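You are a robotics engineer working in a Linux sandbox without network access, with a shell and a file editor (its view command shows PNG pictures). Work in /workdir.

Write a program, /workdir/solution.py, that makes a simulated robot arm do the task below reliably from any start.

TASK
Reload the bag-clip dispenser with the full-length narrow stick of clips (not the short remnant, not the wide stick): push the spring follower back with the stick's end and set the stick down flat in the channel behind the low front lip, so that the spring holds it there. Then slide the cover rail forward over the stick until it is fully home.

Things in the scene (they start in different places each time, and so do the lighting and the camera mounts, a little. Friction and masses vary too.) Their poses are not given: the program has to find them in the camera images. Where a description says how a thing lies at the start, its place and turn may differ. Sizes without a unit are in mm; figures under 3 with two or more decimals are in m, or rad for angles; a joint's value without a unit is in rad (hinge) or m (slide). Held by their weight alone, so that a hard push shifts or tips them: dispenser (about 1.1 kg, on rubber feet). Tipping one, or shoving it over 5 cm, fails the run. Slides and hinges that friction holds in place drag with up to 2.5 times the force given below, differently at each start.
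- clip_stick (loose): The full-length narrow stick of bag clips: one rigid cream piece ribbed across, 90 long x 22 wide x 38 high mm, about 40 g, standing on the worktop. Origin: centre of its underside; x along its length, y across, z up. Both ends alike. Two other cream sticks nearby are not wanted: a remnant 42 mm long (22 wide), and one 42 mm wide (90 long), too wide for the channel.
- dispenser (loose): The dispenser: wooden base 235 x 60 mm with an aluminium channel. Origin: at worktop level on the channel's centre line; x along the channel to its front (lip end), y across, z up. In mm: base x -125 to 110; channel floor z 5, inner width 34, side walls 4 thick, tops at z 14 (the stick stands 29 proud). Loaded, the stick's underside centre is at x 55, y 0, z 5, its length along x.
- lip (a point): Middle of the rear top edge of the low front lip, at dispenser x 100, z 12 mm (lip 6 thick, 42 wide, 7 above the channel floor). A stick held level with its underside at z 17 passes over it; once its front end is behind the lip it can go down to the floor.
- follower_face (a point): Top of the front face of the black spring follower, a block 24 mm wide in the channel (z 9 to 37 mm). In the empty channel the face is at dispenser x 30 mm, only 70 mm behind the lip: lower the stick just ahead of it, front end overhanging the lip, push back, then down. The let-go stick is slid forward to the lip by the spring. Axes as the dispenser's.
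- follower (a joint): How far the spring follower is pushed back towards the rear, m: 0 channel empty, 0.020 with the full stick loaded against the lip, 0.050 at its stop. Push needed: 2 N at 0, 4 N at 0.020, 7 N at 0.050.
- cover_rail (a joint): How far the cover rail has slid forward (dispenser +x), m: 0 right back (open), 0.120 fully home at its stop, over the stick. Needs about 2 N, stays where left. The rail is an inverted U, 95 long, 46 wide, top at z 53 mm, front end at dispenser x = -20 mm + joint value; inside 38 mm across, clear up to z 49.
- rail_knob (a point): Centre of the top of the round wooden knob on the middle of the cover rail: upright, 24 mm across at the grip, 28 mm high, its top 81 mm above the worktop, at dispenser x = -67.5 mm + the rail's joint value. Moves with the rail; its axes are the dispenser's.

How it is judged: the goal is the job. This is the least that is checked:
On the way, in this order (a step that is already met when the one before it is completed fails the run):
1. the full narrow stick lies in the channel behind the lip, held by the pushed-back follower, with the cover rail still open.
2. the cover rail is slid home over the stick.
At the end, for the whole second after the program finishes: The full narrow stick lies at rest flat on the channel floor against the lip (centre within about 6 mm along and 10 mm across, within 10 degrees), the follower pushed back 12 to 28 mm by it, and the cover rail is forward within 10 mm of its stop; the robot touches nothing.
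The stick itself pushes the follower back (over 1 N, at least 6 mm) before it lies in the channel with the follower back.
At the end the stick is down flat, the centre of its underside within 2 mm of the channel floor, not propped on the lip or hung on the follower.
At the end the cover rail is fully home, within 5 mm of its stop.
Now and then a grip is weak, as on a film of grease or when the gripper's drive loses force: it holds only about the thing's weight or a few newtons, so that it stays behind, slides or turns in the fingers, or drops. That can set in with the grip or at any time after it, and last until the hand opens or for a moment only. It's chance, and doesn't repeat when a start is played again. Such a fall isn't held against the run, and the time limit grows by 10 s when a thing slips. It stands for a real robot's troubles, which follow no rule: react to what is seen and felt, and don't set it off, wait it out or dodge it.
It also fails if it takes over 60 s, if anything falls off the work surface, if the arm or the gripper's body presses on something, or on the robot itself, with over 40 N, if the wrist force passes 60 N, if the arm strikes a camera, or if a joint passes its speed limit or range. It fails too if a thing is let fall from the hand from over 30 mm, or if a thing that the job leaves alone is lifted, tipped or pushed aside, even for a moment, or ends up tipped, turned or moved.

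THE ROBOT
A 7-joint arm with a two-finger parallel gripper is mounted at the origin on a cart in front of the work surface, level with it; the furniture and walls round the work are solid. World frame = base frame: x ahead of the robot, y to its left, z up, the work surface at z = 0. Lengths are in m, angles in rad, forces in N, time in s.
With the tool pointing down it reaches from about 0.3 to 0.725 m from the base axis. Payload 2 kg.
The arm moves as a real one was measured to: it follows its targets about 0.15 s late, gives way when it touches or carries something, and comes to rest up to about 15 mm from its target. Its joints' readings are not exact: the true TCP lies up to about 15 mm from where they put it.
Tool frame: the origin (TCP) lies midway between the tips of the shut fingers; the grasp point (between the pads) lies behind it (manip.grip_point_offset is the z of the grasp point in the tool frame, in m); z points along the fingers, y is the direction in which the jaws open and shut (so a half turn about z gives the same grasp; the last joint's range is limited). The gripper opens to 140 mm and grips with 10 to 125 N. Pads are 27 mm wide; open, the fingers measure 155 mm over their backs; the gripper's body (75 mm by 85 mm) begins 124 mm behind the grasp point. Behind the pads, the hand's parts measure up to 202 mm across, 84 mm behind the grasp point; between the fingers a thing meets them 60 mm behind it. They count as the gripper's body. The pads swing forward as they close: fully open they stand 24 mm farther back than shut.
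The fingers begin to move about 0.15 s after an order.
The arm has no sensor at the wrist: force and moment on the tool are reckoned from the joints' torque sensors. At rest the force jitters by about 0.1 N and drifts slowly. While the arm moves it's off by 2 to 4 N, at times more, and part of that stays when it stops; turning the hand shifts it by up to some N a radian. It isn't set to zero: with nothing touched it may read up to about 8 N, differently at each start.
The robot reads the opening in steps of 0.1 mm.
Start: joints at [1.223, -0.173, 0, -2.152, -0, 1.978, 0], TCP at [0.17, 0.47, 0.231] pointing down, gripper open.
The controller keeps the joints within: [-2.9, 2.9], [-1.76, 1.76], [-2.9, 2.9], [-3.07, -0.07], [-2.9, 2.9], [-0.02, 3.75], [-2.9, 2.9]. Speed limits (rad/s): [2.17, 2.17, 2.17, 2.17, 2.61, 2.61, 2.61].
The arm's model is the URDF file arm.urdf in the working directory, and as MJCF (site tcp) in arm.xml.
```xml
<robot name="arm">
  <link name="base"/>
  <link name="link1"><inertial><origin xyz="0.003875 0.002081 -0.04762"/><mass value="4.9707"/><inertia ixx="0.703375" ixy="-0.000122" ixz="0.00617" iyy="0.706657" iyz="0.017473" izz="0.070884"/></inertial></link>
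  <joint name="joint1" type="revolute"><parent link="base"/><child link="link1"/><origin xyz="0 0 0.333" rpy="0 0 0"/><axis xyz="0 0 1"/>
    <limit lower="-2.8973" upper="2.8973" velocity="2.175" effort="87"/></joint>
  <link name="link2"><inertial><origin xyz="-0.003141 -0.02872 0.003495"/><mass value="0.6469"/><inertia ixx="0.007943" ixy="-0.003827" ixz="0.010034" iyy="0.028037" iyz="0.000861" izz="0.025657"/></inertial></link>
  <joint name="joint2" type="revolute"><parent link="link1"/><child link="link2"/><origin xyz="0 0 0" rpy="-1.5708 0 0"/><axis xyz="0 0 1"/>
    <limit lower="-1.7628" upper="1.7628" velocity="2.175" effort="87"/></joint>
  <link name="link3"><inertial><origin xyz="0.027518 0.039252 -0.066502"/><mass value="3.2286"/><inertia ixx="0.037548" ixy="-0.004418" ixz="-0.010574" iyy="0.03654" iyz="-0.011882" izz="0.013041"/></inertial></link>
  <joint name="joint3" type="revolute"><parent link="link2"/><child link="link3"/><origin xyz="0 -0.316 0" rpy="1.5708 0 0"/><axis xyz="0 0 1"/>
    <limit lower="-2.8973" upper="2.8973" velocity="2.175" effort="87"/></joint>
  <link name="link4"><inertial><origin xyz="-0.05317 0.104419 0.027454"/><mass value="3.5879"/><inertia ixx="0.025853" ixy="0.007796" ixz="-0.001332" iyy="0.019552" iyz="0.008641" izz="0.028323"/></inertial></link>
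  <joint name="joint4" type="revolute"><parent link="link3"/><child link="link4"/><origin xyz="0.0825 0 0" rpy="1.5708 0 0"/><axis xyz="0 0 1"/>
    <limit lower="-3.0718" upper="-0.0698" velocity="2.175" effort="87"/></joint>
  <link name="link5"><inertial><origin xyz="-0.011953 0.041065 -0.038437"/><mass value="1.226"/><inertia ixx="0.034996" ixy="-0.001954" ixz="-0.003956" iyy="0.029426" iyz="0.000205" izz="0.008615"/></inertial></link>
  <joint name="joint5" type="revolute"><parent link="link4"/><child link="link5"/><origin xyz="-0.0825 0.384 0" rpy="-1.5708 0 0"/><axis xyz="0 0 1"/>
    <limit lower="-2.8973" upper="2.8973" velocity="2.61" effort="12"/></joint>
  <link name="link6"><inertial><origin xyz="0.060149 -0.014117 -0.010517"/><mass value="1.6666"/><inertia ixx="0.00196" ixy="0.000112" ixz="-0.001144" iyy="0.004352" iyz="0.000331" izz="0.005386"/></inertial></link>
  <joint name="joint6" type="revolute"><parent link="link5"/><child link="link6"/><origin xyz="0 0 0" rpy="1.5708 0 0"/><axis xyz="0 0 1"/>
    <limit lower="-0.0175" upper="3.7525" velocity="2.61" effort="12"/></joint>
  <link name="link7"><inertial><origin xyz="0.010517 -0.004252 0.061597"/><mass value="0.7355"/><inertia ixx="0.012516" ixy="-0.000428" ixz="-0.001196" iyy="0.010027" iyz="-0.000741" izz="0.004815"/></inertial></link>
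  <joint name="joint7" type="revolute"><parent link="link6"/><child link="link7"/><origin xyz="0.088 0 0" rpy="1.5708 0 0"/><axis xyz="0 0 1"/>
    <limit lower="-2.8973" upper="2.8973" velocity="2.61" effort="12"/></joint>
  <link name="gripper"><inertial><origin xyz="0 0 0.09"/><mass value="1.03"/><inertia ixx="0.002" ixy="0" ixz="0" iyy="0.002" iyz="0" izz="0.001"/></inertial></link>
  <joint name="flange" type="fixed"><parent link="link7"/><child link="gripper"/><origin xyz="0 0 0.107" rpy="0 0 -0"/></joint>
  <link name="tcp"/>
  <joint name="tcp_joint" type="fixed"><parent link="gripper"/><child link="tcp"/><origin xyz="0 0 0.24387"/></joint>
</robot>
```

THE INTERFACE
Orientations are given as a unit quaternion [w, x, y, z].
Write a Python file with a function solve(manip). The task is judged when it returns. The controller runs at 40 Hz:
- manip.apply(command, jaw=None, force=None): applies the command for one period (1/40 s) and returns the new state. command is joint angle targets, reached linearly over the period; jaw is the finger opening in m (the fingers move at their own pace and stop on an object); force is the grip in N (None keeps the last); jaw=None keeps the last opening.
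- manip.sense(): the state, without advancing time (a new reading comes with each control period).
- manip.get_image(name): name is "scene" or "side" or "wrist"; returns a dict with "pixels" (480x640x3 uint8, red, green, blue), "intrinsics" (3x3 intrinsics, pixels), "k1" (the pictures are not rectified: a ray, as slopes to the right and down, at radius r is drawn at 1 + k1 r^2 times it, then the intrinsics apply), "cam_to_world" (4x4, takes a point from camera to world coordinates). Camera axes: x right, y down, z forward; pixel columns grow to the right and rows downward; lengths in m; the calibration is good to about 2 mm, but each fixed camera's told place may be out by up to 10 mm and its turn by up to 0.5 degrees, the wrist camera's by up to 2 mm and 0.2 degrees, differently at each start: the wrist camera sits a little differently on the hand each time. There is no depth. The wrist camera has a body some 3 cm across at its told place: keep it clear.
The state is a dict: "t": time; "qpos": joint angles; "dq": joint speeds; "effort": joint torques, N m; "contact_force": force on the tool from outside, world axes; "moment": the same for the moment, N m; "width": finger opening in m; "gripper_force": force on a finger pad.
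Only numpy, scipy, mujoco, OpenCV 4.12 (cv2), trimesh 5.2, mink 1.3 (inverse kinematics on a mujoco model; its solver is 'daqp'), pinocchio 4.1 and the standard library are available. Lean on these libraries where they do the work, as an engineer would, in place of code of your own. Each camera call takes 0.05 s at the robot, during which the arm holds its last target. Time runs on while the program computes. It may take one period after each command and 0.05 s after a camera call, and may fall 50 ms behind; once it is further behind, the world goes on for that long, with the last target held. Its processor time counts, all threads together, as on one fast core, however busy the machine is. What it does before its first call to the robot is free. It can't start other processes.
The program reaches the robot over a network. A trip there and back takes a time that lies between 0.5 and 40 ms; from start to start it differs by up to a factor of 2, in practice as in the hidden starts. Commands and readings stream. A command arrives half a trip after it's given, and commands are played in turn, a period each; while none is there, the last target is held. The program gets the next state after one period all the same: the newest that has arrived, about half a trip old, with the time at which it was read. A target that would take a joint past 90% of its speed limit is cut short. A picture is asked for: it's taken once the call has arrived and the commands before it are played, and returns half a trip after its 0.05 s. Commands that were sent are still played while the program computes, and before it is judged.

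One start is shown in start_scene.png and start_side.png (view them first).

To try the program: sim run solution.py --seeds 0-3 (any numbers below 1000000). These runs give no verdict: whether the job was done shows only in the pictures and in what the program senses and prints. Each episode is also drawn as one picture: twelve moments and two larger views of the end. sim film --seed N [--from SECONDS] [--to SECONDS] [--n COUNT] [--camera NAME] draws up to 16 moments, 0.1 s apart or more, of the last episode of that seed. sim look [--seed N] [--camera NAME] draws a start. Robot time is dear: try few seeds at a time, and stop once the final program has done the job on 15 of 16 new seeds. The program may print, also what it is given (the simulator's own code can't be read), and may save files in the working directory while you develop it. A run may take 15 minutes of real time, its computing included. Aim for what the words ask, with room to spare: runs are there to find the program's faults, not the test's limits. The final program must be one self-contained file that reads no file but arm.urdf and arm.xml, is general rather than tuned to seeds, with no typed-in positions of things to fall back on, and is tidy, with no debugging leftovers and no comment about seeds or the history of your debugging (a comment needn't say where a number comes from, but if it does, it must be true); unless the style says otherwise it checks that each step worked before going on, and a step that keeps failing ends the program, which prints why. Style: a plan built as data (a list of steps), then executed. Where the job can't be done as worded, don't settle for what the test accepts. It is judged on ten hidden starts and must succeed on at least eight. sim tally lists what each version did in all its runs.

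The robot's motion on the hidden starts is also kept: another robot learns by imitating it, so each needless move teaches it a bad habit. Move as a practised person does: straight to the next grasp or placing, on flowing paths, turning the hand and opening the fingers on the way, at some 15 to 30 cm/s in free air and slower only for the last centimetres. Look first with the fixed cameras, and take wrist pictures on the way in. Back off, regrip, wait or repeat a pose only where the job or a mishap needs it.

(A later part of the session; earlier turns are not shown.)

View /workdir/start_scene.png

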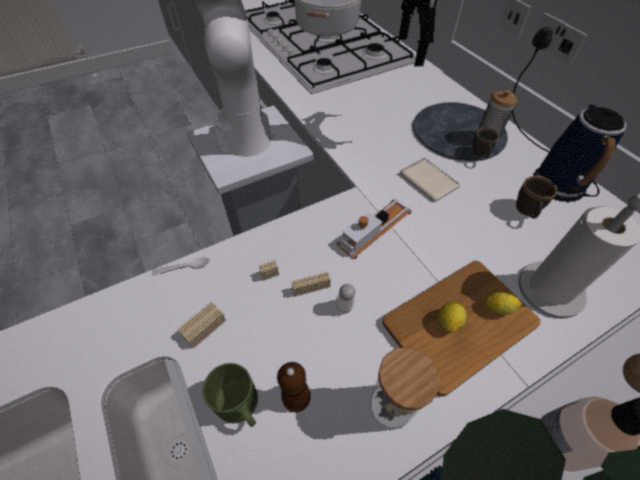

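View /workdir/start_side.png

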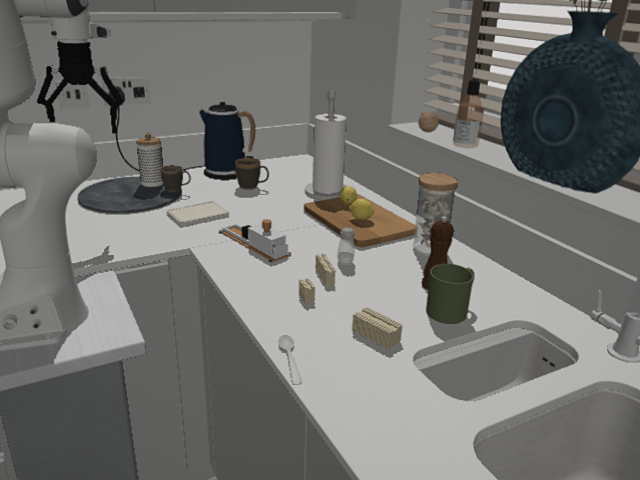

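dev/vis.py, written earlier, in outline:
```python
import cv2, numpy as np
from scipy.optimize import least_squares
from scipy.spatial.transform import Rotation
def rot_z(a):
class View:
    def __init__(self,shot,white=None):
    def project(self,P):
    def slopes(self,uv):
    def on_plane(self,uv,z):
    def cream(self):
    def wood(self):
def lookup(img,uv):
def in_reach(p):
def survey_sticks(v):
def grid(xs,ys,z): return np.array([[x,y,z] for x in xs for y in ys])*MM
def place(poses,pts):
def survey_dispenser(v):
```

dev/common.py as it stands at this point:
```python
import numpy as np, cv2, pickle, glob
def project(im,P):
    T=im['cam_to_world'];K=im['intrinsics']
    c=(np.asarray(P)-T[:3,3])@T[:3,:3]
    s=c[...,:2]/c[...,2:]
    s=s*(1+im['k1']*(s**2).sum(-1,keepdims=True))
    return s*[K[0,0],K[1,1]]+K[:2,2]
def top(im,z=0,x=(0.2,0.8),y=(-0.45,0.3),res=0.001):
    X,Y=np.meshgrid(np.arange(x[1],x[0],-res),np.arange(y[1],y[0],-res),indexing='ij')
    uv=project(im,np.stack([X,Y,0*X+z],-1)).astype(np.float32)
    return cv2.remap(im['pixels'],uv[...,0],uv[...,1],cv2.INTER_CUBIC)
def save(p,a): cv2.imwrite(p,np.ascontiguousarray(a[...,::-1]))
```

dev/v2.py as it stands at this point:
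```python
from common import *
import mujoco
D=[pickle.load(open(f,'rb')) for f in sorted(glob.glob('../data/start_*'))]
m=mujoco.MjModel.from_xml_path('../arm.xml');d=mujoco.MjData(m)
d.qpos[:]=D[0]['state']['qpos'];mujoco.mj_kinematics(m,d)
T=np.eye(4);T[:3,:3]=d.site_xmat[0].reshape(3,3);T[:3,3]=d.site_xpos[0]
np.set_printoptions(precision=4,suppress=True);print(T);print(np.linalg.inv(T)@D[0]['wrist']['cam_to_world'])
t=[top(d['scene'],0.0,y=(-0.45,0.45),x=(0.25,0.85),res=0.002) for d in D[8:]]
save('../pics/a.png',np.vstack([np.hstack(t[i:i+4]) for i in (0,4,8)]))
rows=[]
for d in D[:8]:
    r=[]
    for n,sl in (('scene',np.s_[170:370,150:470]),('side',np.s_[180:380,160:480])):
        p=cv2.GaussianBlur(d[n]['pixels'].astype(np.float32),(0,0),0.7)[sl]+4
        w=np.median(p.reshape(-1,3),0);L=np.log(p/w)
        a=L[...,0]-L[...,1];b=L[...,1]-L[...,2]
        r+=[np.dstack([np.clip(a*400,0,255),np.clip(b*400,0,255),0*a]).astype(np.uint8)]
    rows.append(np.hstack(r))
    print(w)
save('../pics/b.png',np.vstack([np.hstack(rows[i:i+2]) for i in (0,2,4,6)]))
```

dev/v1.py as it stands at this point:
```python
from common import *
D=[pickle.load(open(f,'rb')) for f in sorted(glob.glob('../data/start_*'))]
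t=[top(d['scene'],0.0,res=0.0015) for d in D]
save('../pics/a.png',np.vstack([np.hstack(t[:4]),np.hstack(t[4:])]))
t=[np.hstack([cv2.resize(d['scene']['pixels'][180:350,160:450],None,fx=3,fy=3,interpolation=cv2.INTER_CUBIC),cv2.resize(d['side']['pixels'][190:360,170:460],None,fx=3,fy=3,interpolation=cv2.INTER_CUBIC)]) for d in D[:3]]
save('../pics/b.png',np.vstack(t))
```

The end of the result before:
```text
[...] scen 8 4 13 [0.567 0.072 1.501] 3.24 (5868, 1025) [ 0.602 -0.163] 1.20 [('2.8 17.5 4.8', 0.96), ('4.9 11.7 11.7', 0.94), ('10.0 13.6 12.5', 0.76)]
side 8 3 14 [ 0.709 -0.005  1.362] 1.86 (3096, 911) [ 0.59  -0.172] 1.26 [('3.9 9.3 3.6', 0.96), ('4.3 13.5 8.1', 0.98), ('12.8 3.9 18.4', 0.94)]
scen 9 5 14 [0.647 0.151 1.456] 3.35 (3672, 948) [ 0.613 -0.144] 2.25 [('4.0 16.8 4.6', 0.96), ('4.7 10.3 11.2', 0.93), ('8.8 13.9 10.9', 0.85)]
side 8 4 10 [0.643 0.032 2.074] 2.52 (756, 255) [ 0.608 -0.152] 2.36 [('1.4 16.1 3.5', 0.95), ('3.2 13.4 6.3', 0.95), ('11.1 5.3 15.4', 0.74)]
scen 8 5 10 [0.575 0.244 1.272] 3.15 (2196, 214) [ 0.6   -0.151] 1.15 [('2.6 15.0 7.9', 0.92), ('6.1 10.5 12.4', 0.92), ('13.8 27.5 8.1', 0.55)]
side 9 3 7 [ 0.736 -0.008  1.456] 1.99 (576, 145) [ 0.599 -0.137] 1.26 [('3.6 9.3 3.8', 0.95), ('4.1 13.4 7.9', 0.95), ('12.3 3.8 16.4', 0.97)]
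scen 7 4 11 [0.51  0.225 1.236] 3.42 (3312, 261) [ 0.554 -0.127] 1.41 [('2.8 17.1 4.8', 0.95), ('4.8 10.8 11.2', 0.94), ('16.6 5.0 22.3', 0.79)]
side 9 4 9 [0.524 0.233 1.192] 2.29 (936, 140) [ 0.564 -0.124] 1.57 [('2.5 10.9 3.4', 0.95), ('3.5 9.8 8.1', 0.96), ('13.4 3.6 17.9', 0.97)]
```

```bash
cd /workdir; cat > dev/explore.py <<'E'
import sys; sys.path.insert(0,'/workdir/dev')
from vis import *
import mujoco, mink, pickle, time
model=mujoco.MjModel.from_xml_path('arm.xml');data=mujoco.MjData(model)
def R_of(yaw): return rot_z(yaw)@np.diag([1,-1,-1.])
def solve(manip):
    cfg=mink.Configuration(model);task=mink.FrameTask('tcp','site',1,0.5,lm_damping=1e-4);post=mink.PostureTask(model,[1e-4,1e-4,2e-2,1e-4,1e-4,1e-4,1e-4])
    sc=manip.get_image('scene');v=View(sc);S=sorted(survey_sticks(v),key=lambda s:s[0][0][0]);_,sp,sy=S[0][0][0];dp=survey_dispenser(v)[0]
    st=manip.sense();cfg.update(st['qpos']);post.set_target(st['qpos'])
    T=cfg.get_transform_frame_to_world('tcp','site').as_matrix()
    cur=np.r_[T[:3,3],np.arctan2(T[1,0],T[0,0])];log=[];shots=[]
    def go(goal,dur,jaw=None,pics=(),hold=0):
        nonlocal cur
        n=int(dur*40)
        for i in range(1,n+1+int(hold*40)):
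            u=min(i/n,1);p=cur+(np.array(goal)-cur)*(10*u**3-15*u**4+6*u**5)
            task.set_target(mink.SE3.from_rotation_and_translation(mink.SO3.from_matrix(R_of(p[3])),p[:3]))
            for _ in range(2): cfg.integrate_inplace(mink.solve_ik(cfg,[task,post],1.,'daqp',1e-8),1.)
            s=manip.apply(cfg.q,jaw,40);log.append((p,cfg.q.copy(),s))
            if i in [int(f*n) for f in pics]: shots.append((manip.get_image('wrist'),manip.sense(),len(log)))
        cur=np.array(goal)
        if hold: shots.append((manip.get_image('wrist'),manip.sense(),len(log)))
    ch=dp[:2]+0.06*np.array([np.cos(dp[2]),np.sin(dp[2])])
    go([*ch,0.14,dp[2]],1.8,0.06,(0.7,),0.8)
    sy=(sy-0.9+np.pi/2)%np.pi-np.pi/2+0.9
    go([*sp[:2],0.12,sy],1.8,0.06,(0.3,0.7),0.8)
    go([*sp[:2],0.065,sy],0.7,0.06,(),0.8)
    go([*sp[:2],0.12,sy],0.6,0.022)
    go([*ch,0.12,dp[2]],1.6,0.022,(0.7,),0.3)
    go([*ch,0.06,dp[2]],0.7,0.022,(),0.8)
    pickle.dump(dict(log=log,shots=shots,scene=sc,dp=dp,sp=sp,sy=sy),open('/workdir/data/exp_%d.pkl'%time.time_ns(),'wb'))
E
sim run dev/explore.py --seeds 0-2; cat > dev/v4.py <<'E'
from common import *
for k,f in enumerate(sorted(glob.glob('../data/exp_*'))):
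    d=pickle.load(open(f,'rb'));t=[s[0]['pixels'] for s in d['shots']]
    save('../pics/e%d.png'%k,np.vstack([np.hstack(t[i:i+3]) for i in (0,3,6)]))
E
cd dev; python v4.py; ls ../pics
```

View /workdir/pics/e0.png

View /workdir/pics/e1.png

```text
seed 0: ran (12.94 s)
  peaks (forces smoothed over 0.04 s; joint_speed as a share of its limit): {'wrist_N': 5.14, 'joint_speed': 0.49}
seed 1: ran (12.87 s)
  peaks (forces smoothed over 0.04 s; joint_speed as a share of its limit): {'wrist_N': 4.99, 'joint_speed': 0.59}
seed 2: ran (12.94 s)
  peaks (forces smoothed over 0.04 s; joint_speed as a share of its limit): {'wrist_N': 4.14, 'joint_speed': 0.42}
seed 0 drawn, picture: /workdir/pics/film_23_0.png
seed 1 drawn, picture: /workdir/pics/film_23_1.png
seed 2 drawn, picture: /workdir/pics/film_23_2.png
3 run
a.png
b.png
e0.png
e1.png
e2.png
film_23_0.png
film_23_1.png
film_23_2.png
look_1.png
look_2.png
look_3.png
look_4.png
look_5.png
```

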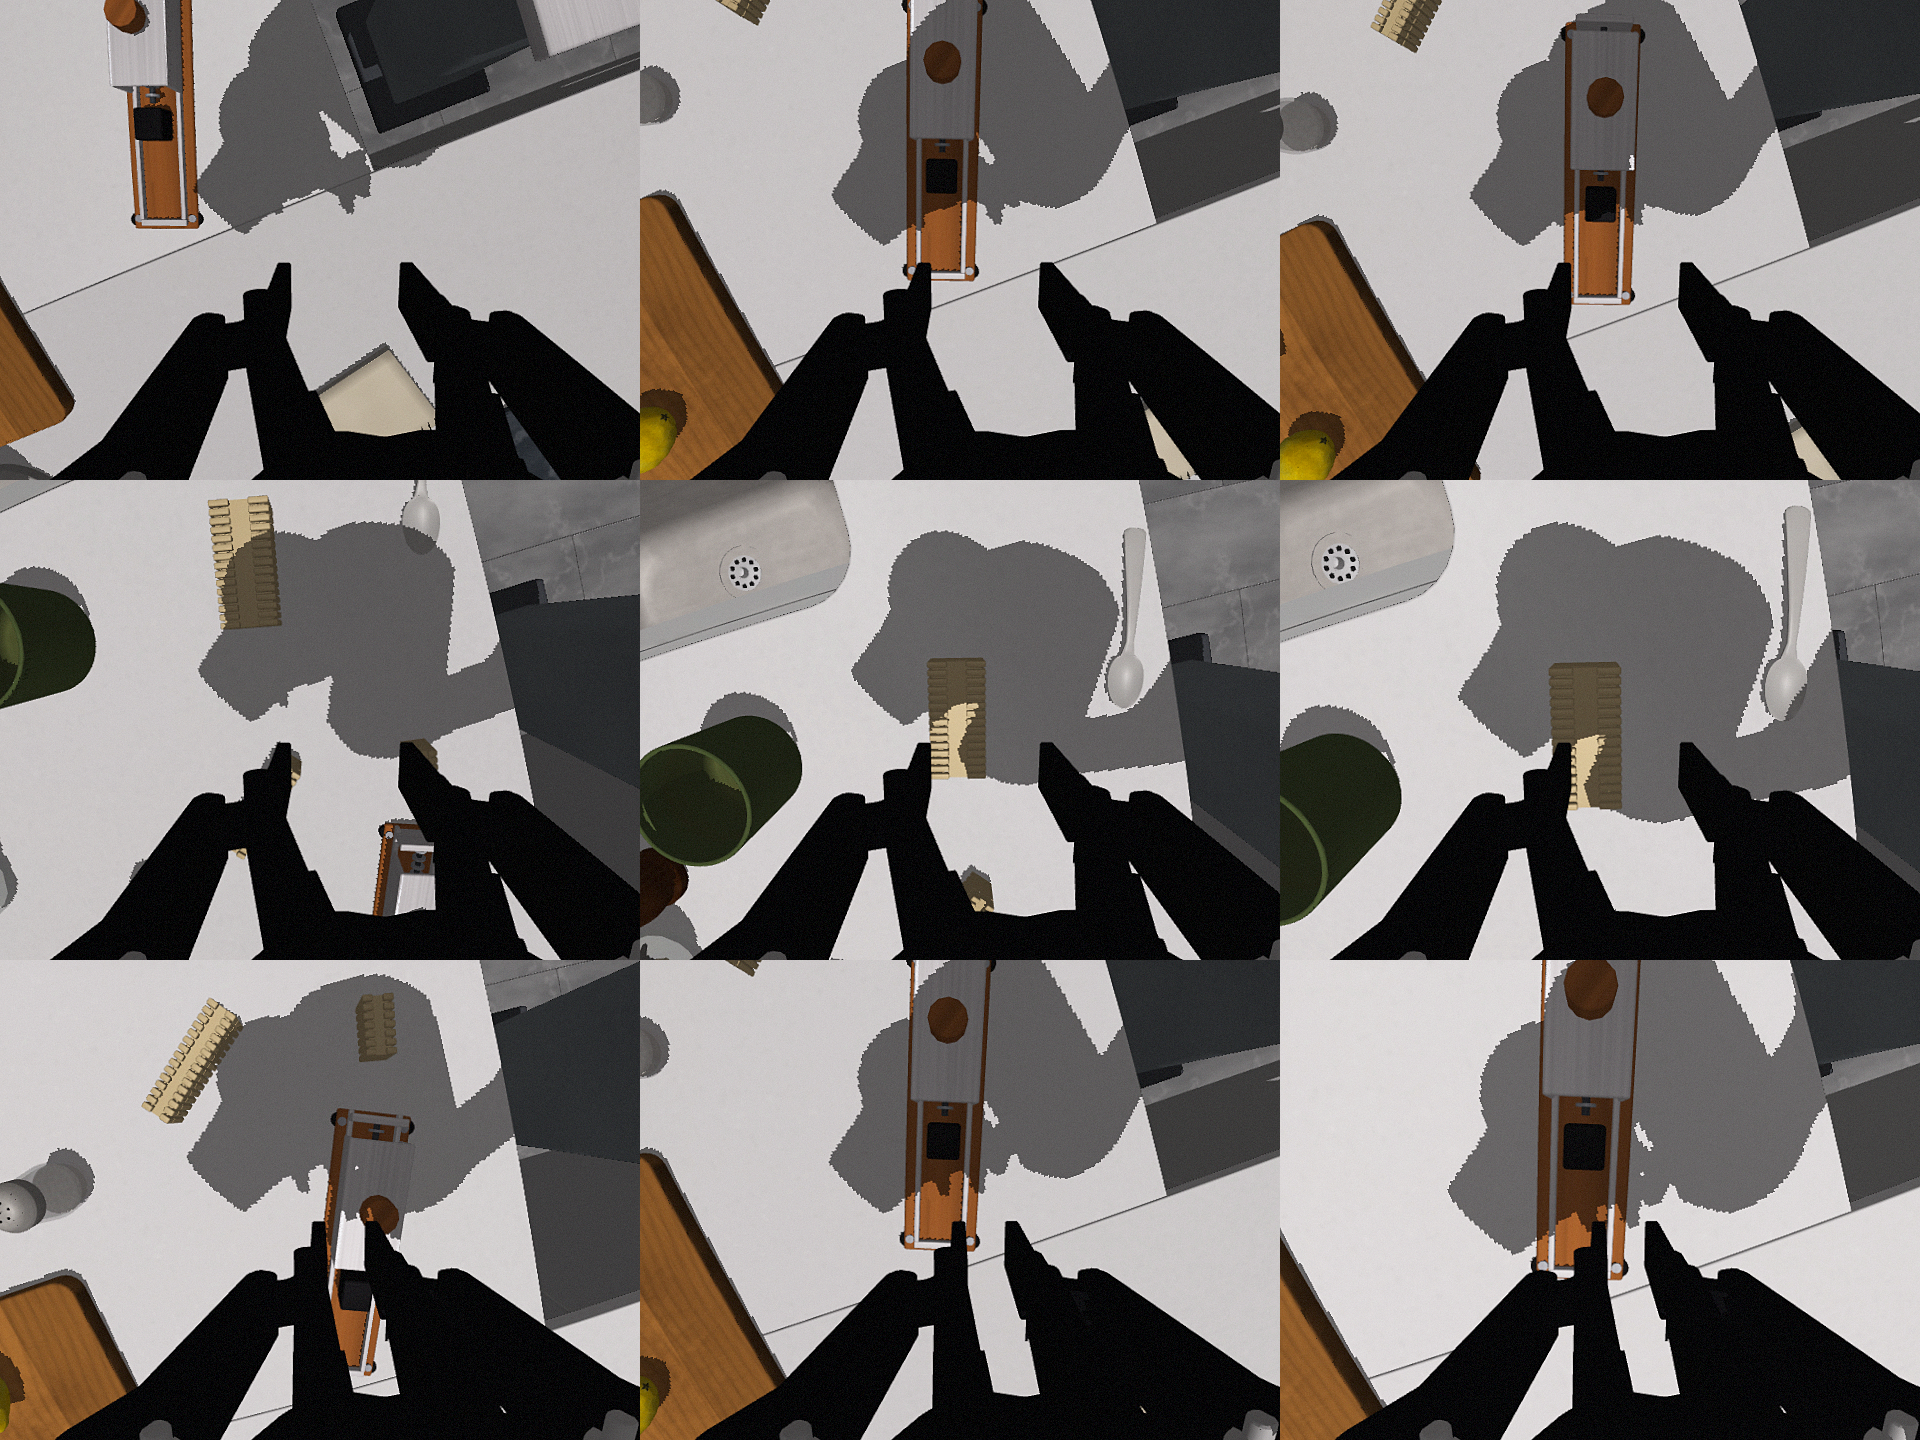

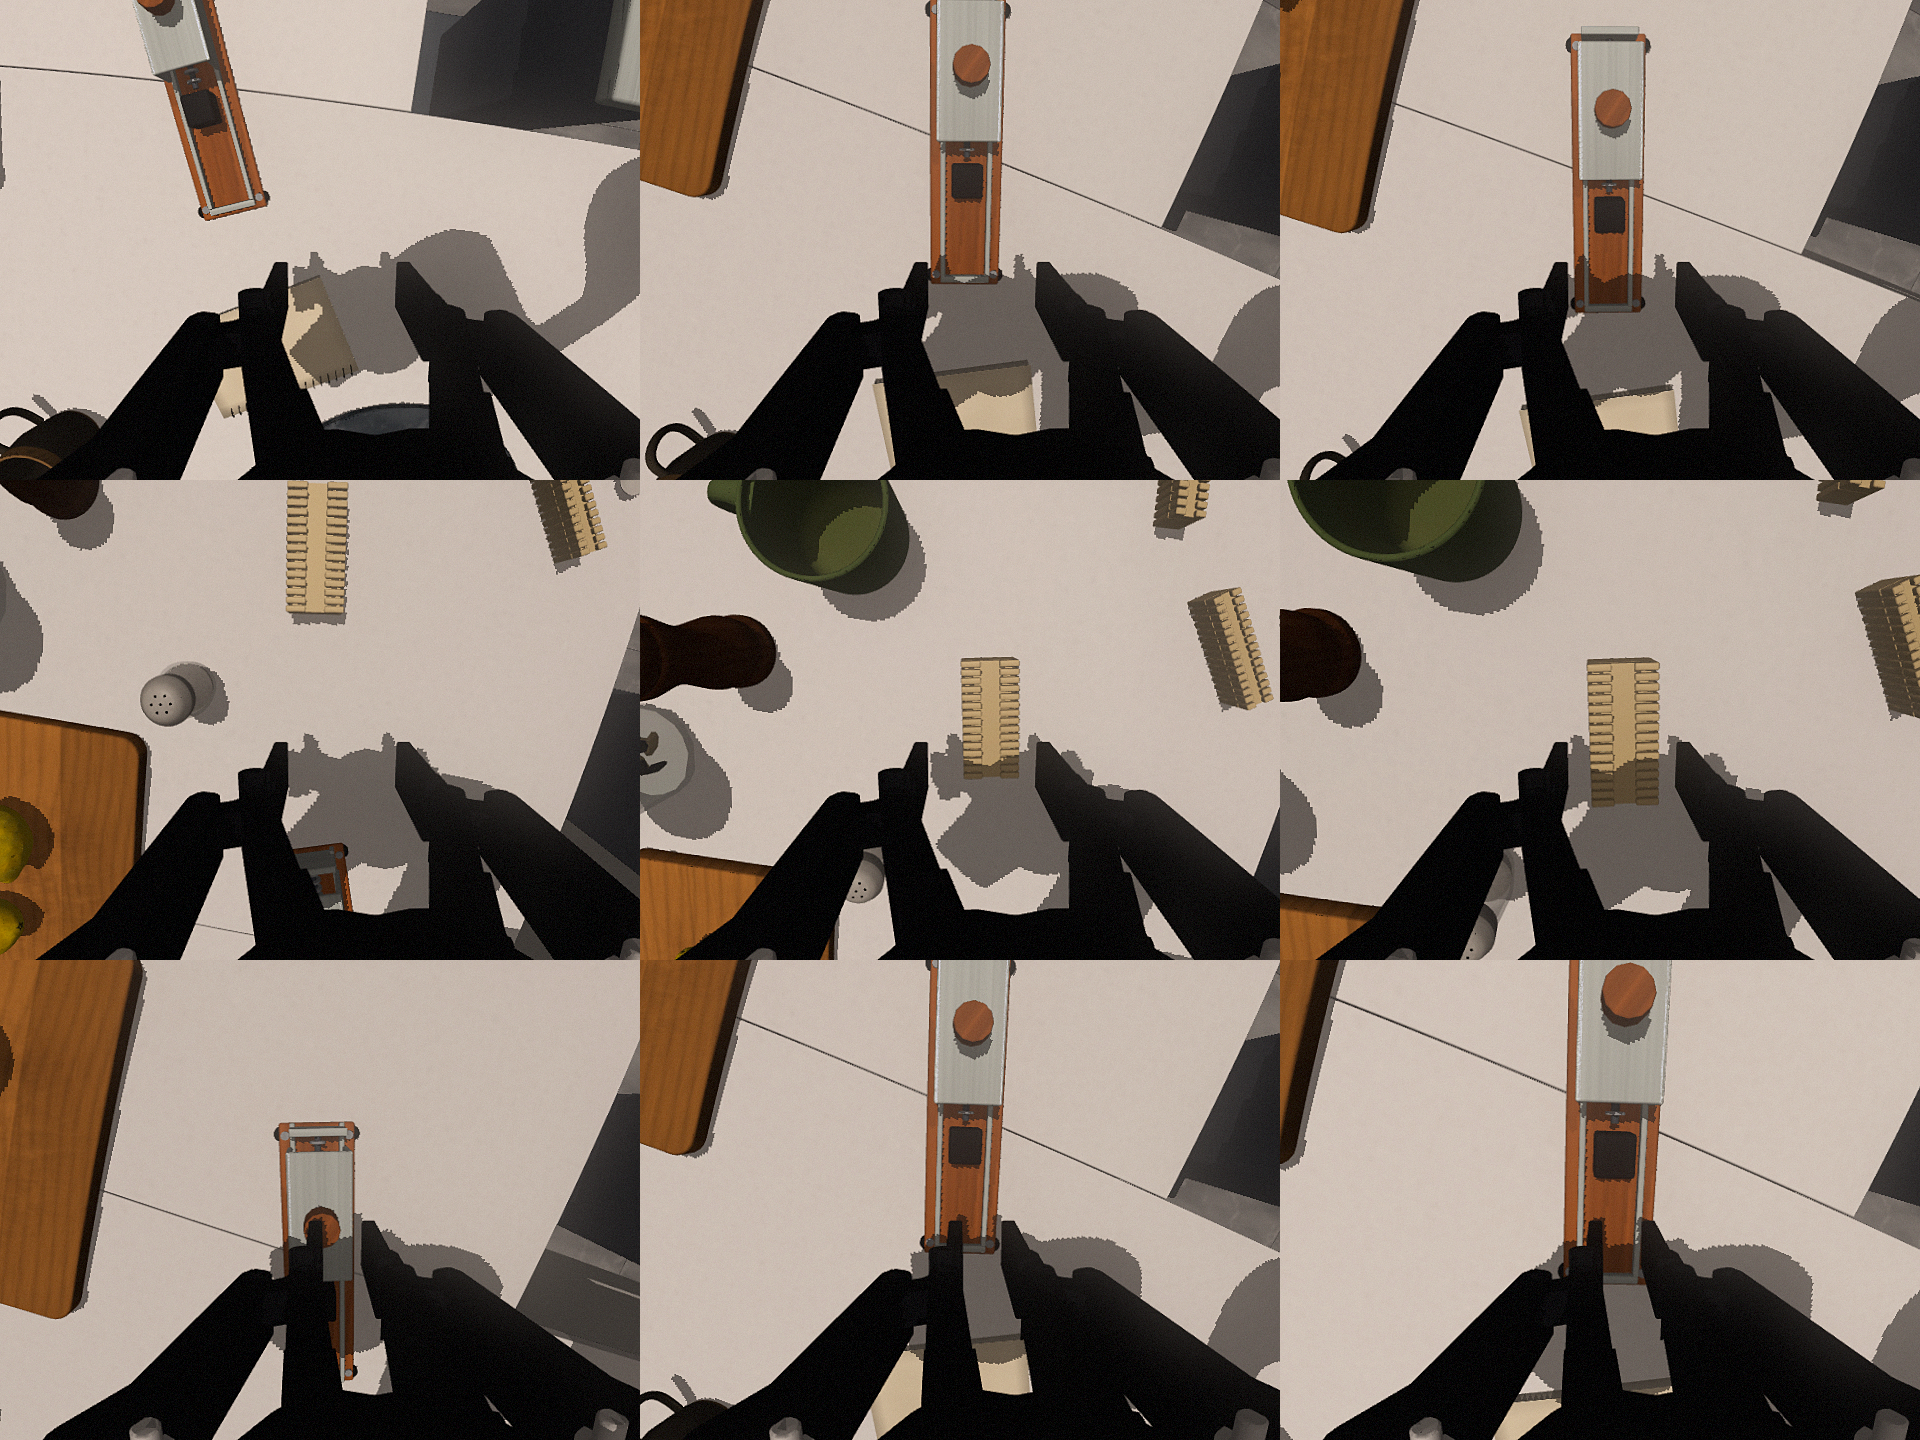

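```bash
cd /workdir; cat > dev/v5.py <<'E'
from common import *
from vis import *
import mujoco
np.set_printoptions(precision=1,suppress=True,linewidth=200)
m=mujoco.MjModel.from_xml_path('../arm.xml');dd=mujoco.MjData(m)
def fk(q):
    dd.qpos[:]=q;mujoco.mj_kinematics(m,dd);T=np.eye(4);T[:3,:3]=dd.site_xmat[0].reshape(3,3);T[:3,3]=dd.site_xpos[0];return T
def plot(series,h=200,w=1200,name=''):
    im=np.full((h,w,3),255,np.uint8);a=np.array(series);lo,hi=a.min(),a.max()
    y=lambda v:(h-10-(v-lo)/(hi-lo+1e-9)*(h-20))
    cv2.line(im,(0,int(y(0))),(w,int(y(0))),(200,200,200))
    for k in range(a.shape[1]):
        cv2.polylines(im,[np.stack([np.arange(len(a))*w/len(a),y(a[:,k])],1).astype(np.int32)],False,[(255,0,0),(0,160,0),(0,0,255),(0,0,0),(200,0,200),(0,180,180),(200,150,0)][k],1,cv2.LINE_AA)
    cv2.putText(im,'%s [%.2f %.2f]'%(name,lo,hi),(5,15),0,0.5,(0,0,0));return im
if __name__=='__main__':
  cols=[]
  for f in sorted(glob.glob('../data/exp_*'))[:2]:
    d=pickle.load(open(f,'rb'));L=d['log']
    P=np.array([l[0][:3] for l in L]);M=np.array([fk(l[2]['qpos'])[:3,3] for l in L]);Q=np.array([l[1] for l in L]);QM=np.array([l[2]['qpos'] for l in L])
    F=np.array([l[2]['contact_force'] for l in L])
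    cols.append(np.vstack([plot(P,name='ref',w=950),plot((M[6:]-P[:-6])*1e3,name='err lag6',w=950),plot((QM[6:]-Q[:-6])*1e3,name='qerr mrad',w=950),plot(F,name='F',w=950),plot([[l[2]['width']] for l in L],name='w',w=950)]))
    for im,s,i in d['shots']:
        C=np.linalg.inv(fk(s['qpos']))@im['cam_to_world']
        print(i,'%.3f %.3f'%(L[i-1][2]['t'],s['t']),C[:3,3]*1e3,(M[i-1]-P[i-1])*1e3,(QM[i-1]-Q[i-1])*1e3)
  save('../pics/a.png',np.hstack(cols))
  v=View(d['scene']);o=[]
  for a in (v.pixels,np.dstack([np.clip(v.yellow*600,0,255)]*3).astype(np.uint8),np.dstack([v.cream()*255]*3)):
    o.append(cv2.resize(a[230:330,160:320],None,fx=5,fy=5,interpolation=cv2.INTER_NEAREST))
  w=d['shots'][8][0]['pixels'];w2=d['shots'][6][0]['pixels'];w3=d['shots'][5][0]['pixels']
  save('../pics/b.png',np.hstack([np.vstack(o),cv2.resize(w[0:375,250:420],None,fx=4,fy=4,interpolation=cv2.INTER_CUBIC),cv2.resize(w2[105:480,250:420],None,fx=4,fy=4,interpolation=cv2.INTER_CUBIC)]))
E
cd dev; python v5.py
```

View /workdir/pics/a.png

View /workdir/pics/b.png

```text
50 1.325 1.425 [ -57.2   -7.3 -230.2] [-58.9  45.1  16. ] [165.1 -98.7 -27.1 -59.2  -0.  -52.7 164.8]
104 2.775 2.867 [ -68.2   13.9 -224.8] [-5.4 -0.3 -3. ] [ 12.4  -2.6 -10.2  -9.3  -0.   -2.9  13.3]
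125 3.392 3.483 [ -58.2    8.3 -226. ] [ 0.1 47.2 -0.4] [ 99.2  36.2 -10.2  45.5   0.  -19.8 117.9]
154 4.208 4.300 [ -50.5    8.9 -225.3] [-11.   65.9   3.7] [133.8 -87.5 -25.  -97.3   0.   -1.4 160.9]
208 5.650 5.750 [ -68.3   13.9 -224.9] [-0.4  0.7 -3.6] [ 10.8  -5.6  -9.6 -20.1  -0.   23.9  14.4]
268 7.250 7.350 [ -68.2   13.9 -224.8] [-4.6  2.7 -5.1] [ 10.5  12.1  -9.7   8.4  -0.  -19.2  14.4]
336 9.050 9.142 [ -89.9   22.3 -224.4] [ -2.3 -73.9  -2.6] [-173.8   12.1   29.5   14.8    0.   -33.3 -206.9]
368 9.942 10.033 [ -68.3   13.9 -224.8] [-6.4 -3.  -2. ] [-13.3  -7.7  11.1 -12.9   0.   -5.  -18. ]
428 11.533 11.625 [ -68.2   13.9 -224.9] [-4.3 -2.2 -4.8] [-13.   11.5  10.5   6.2   0.  -14.7 -18. ]
50 1.317 1.408 [ -57.2   -1.5 -228.8] [-57.6  21.9  12.7] [ 118.4 -104.5  -20.6  -88.1    0.   -23.9  267.5]
104 2.758 2.842 [ -68.2   13.9 -224.8] [-5.8 -1.7 -3. ] [ 12.2  -4.   -9.9 -11.1   0.   -3.3  18.6]
125 3.367 3.458 [ -54.5   13.7 -225.8] [-14.   43.1  -0. ] [ 90.   20.3  -9.8  29.3   0.  -19.5  75.1]
154 4.183 4.267 [ -49.7   13.2 -225.5] [-30.4  56.2   3.9] [ 112.9  -97.7  -22.6 -123.5   -0.    16.7   76.9]
208 5.617 5.700 [ -68.2   13.9 -224.8] [ 1.  -0.1 -3.5] [  9.2  -9.2  -8.4 -27.5  -0.   35.2  11.3]
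268 7.200 7.292 [ -68.2   13.9 -224.9] [-5.1  1.1 -5.1] [  9.   12.   -8.5   9.7  -0.  -20.3  11.4]
336 8.992 9.075 [ -91.7   13.1 -224.7] [ 18.1 -65.2  -3.4] [-149.6   33.2   28.    43.1    0.   -44.5 -109.6]
368 9.875 9.967 [ -68.3   13.8 -224.9] [-7.7 -4.7 -1.4] [-12.1 -10.3  10.5 -14.1   0.  -11.3 -13.8]
428 11.467 11.550 [ -68.2   13.9 -224.9] [-4.3 -2.7 -5. ] [-11.8  12.1  10.1   8.    0.  -17.7 -13.8]
```

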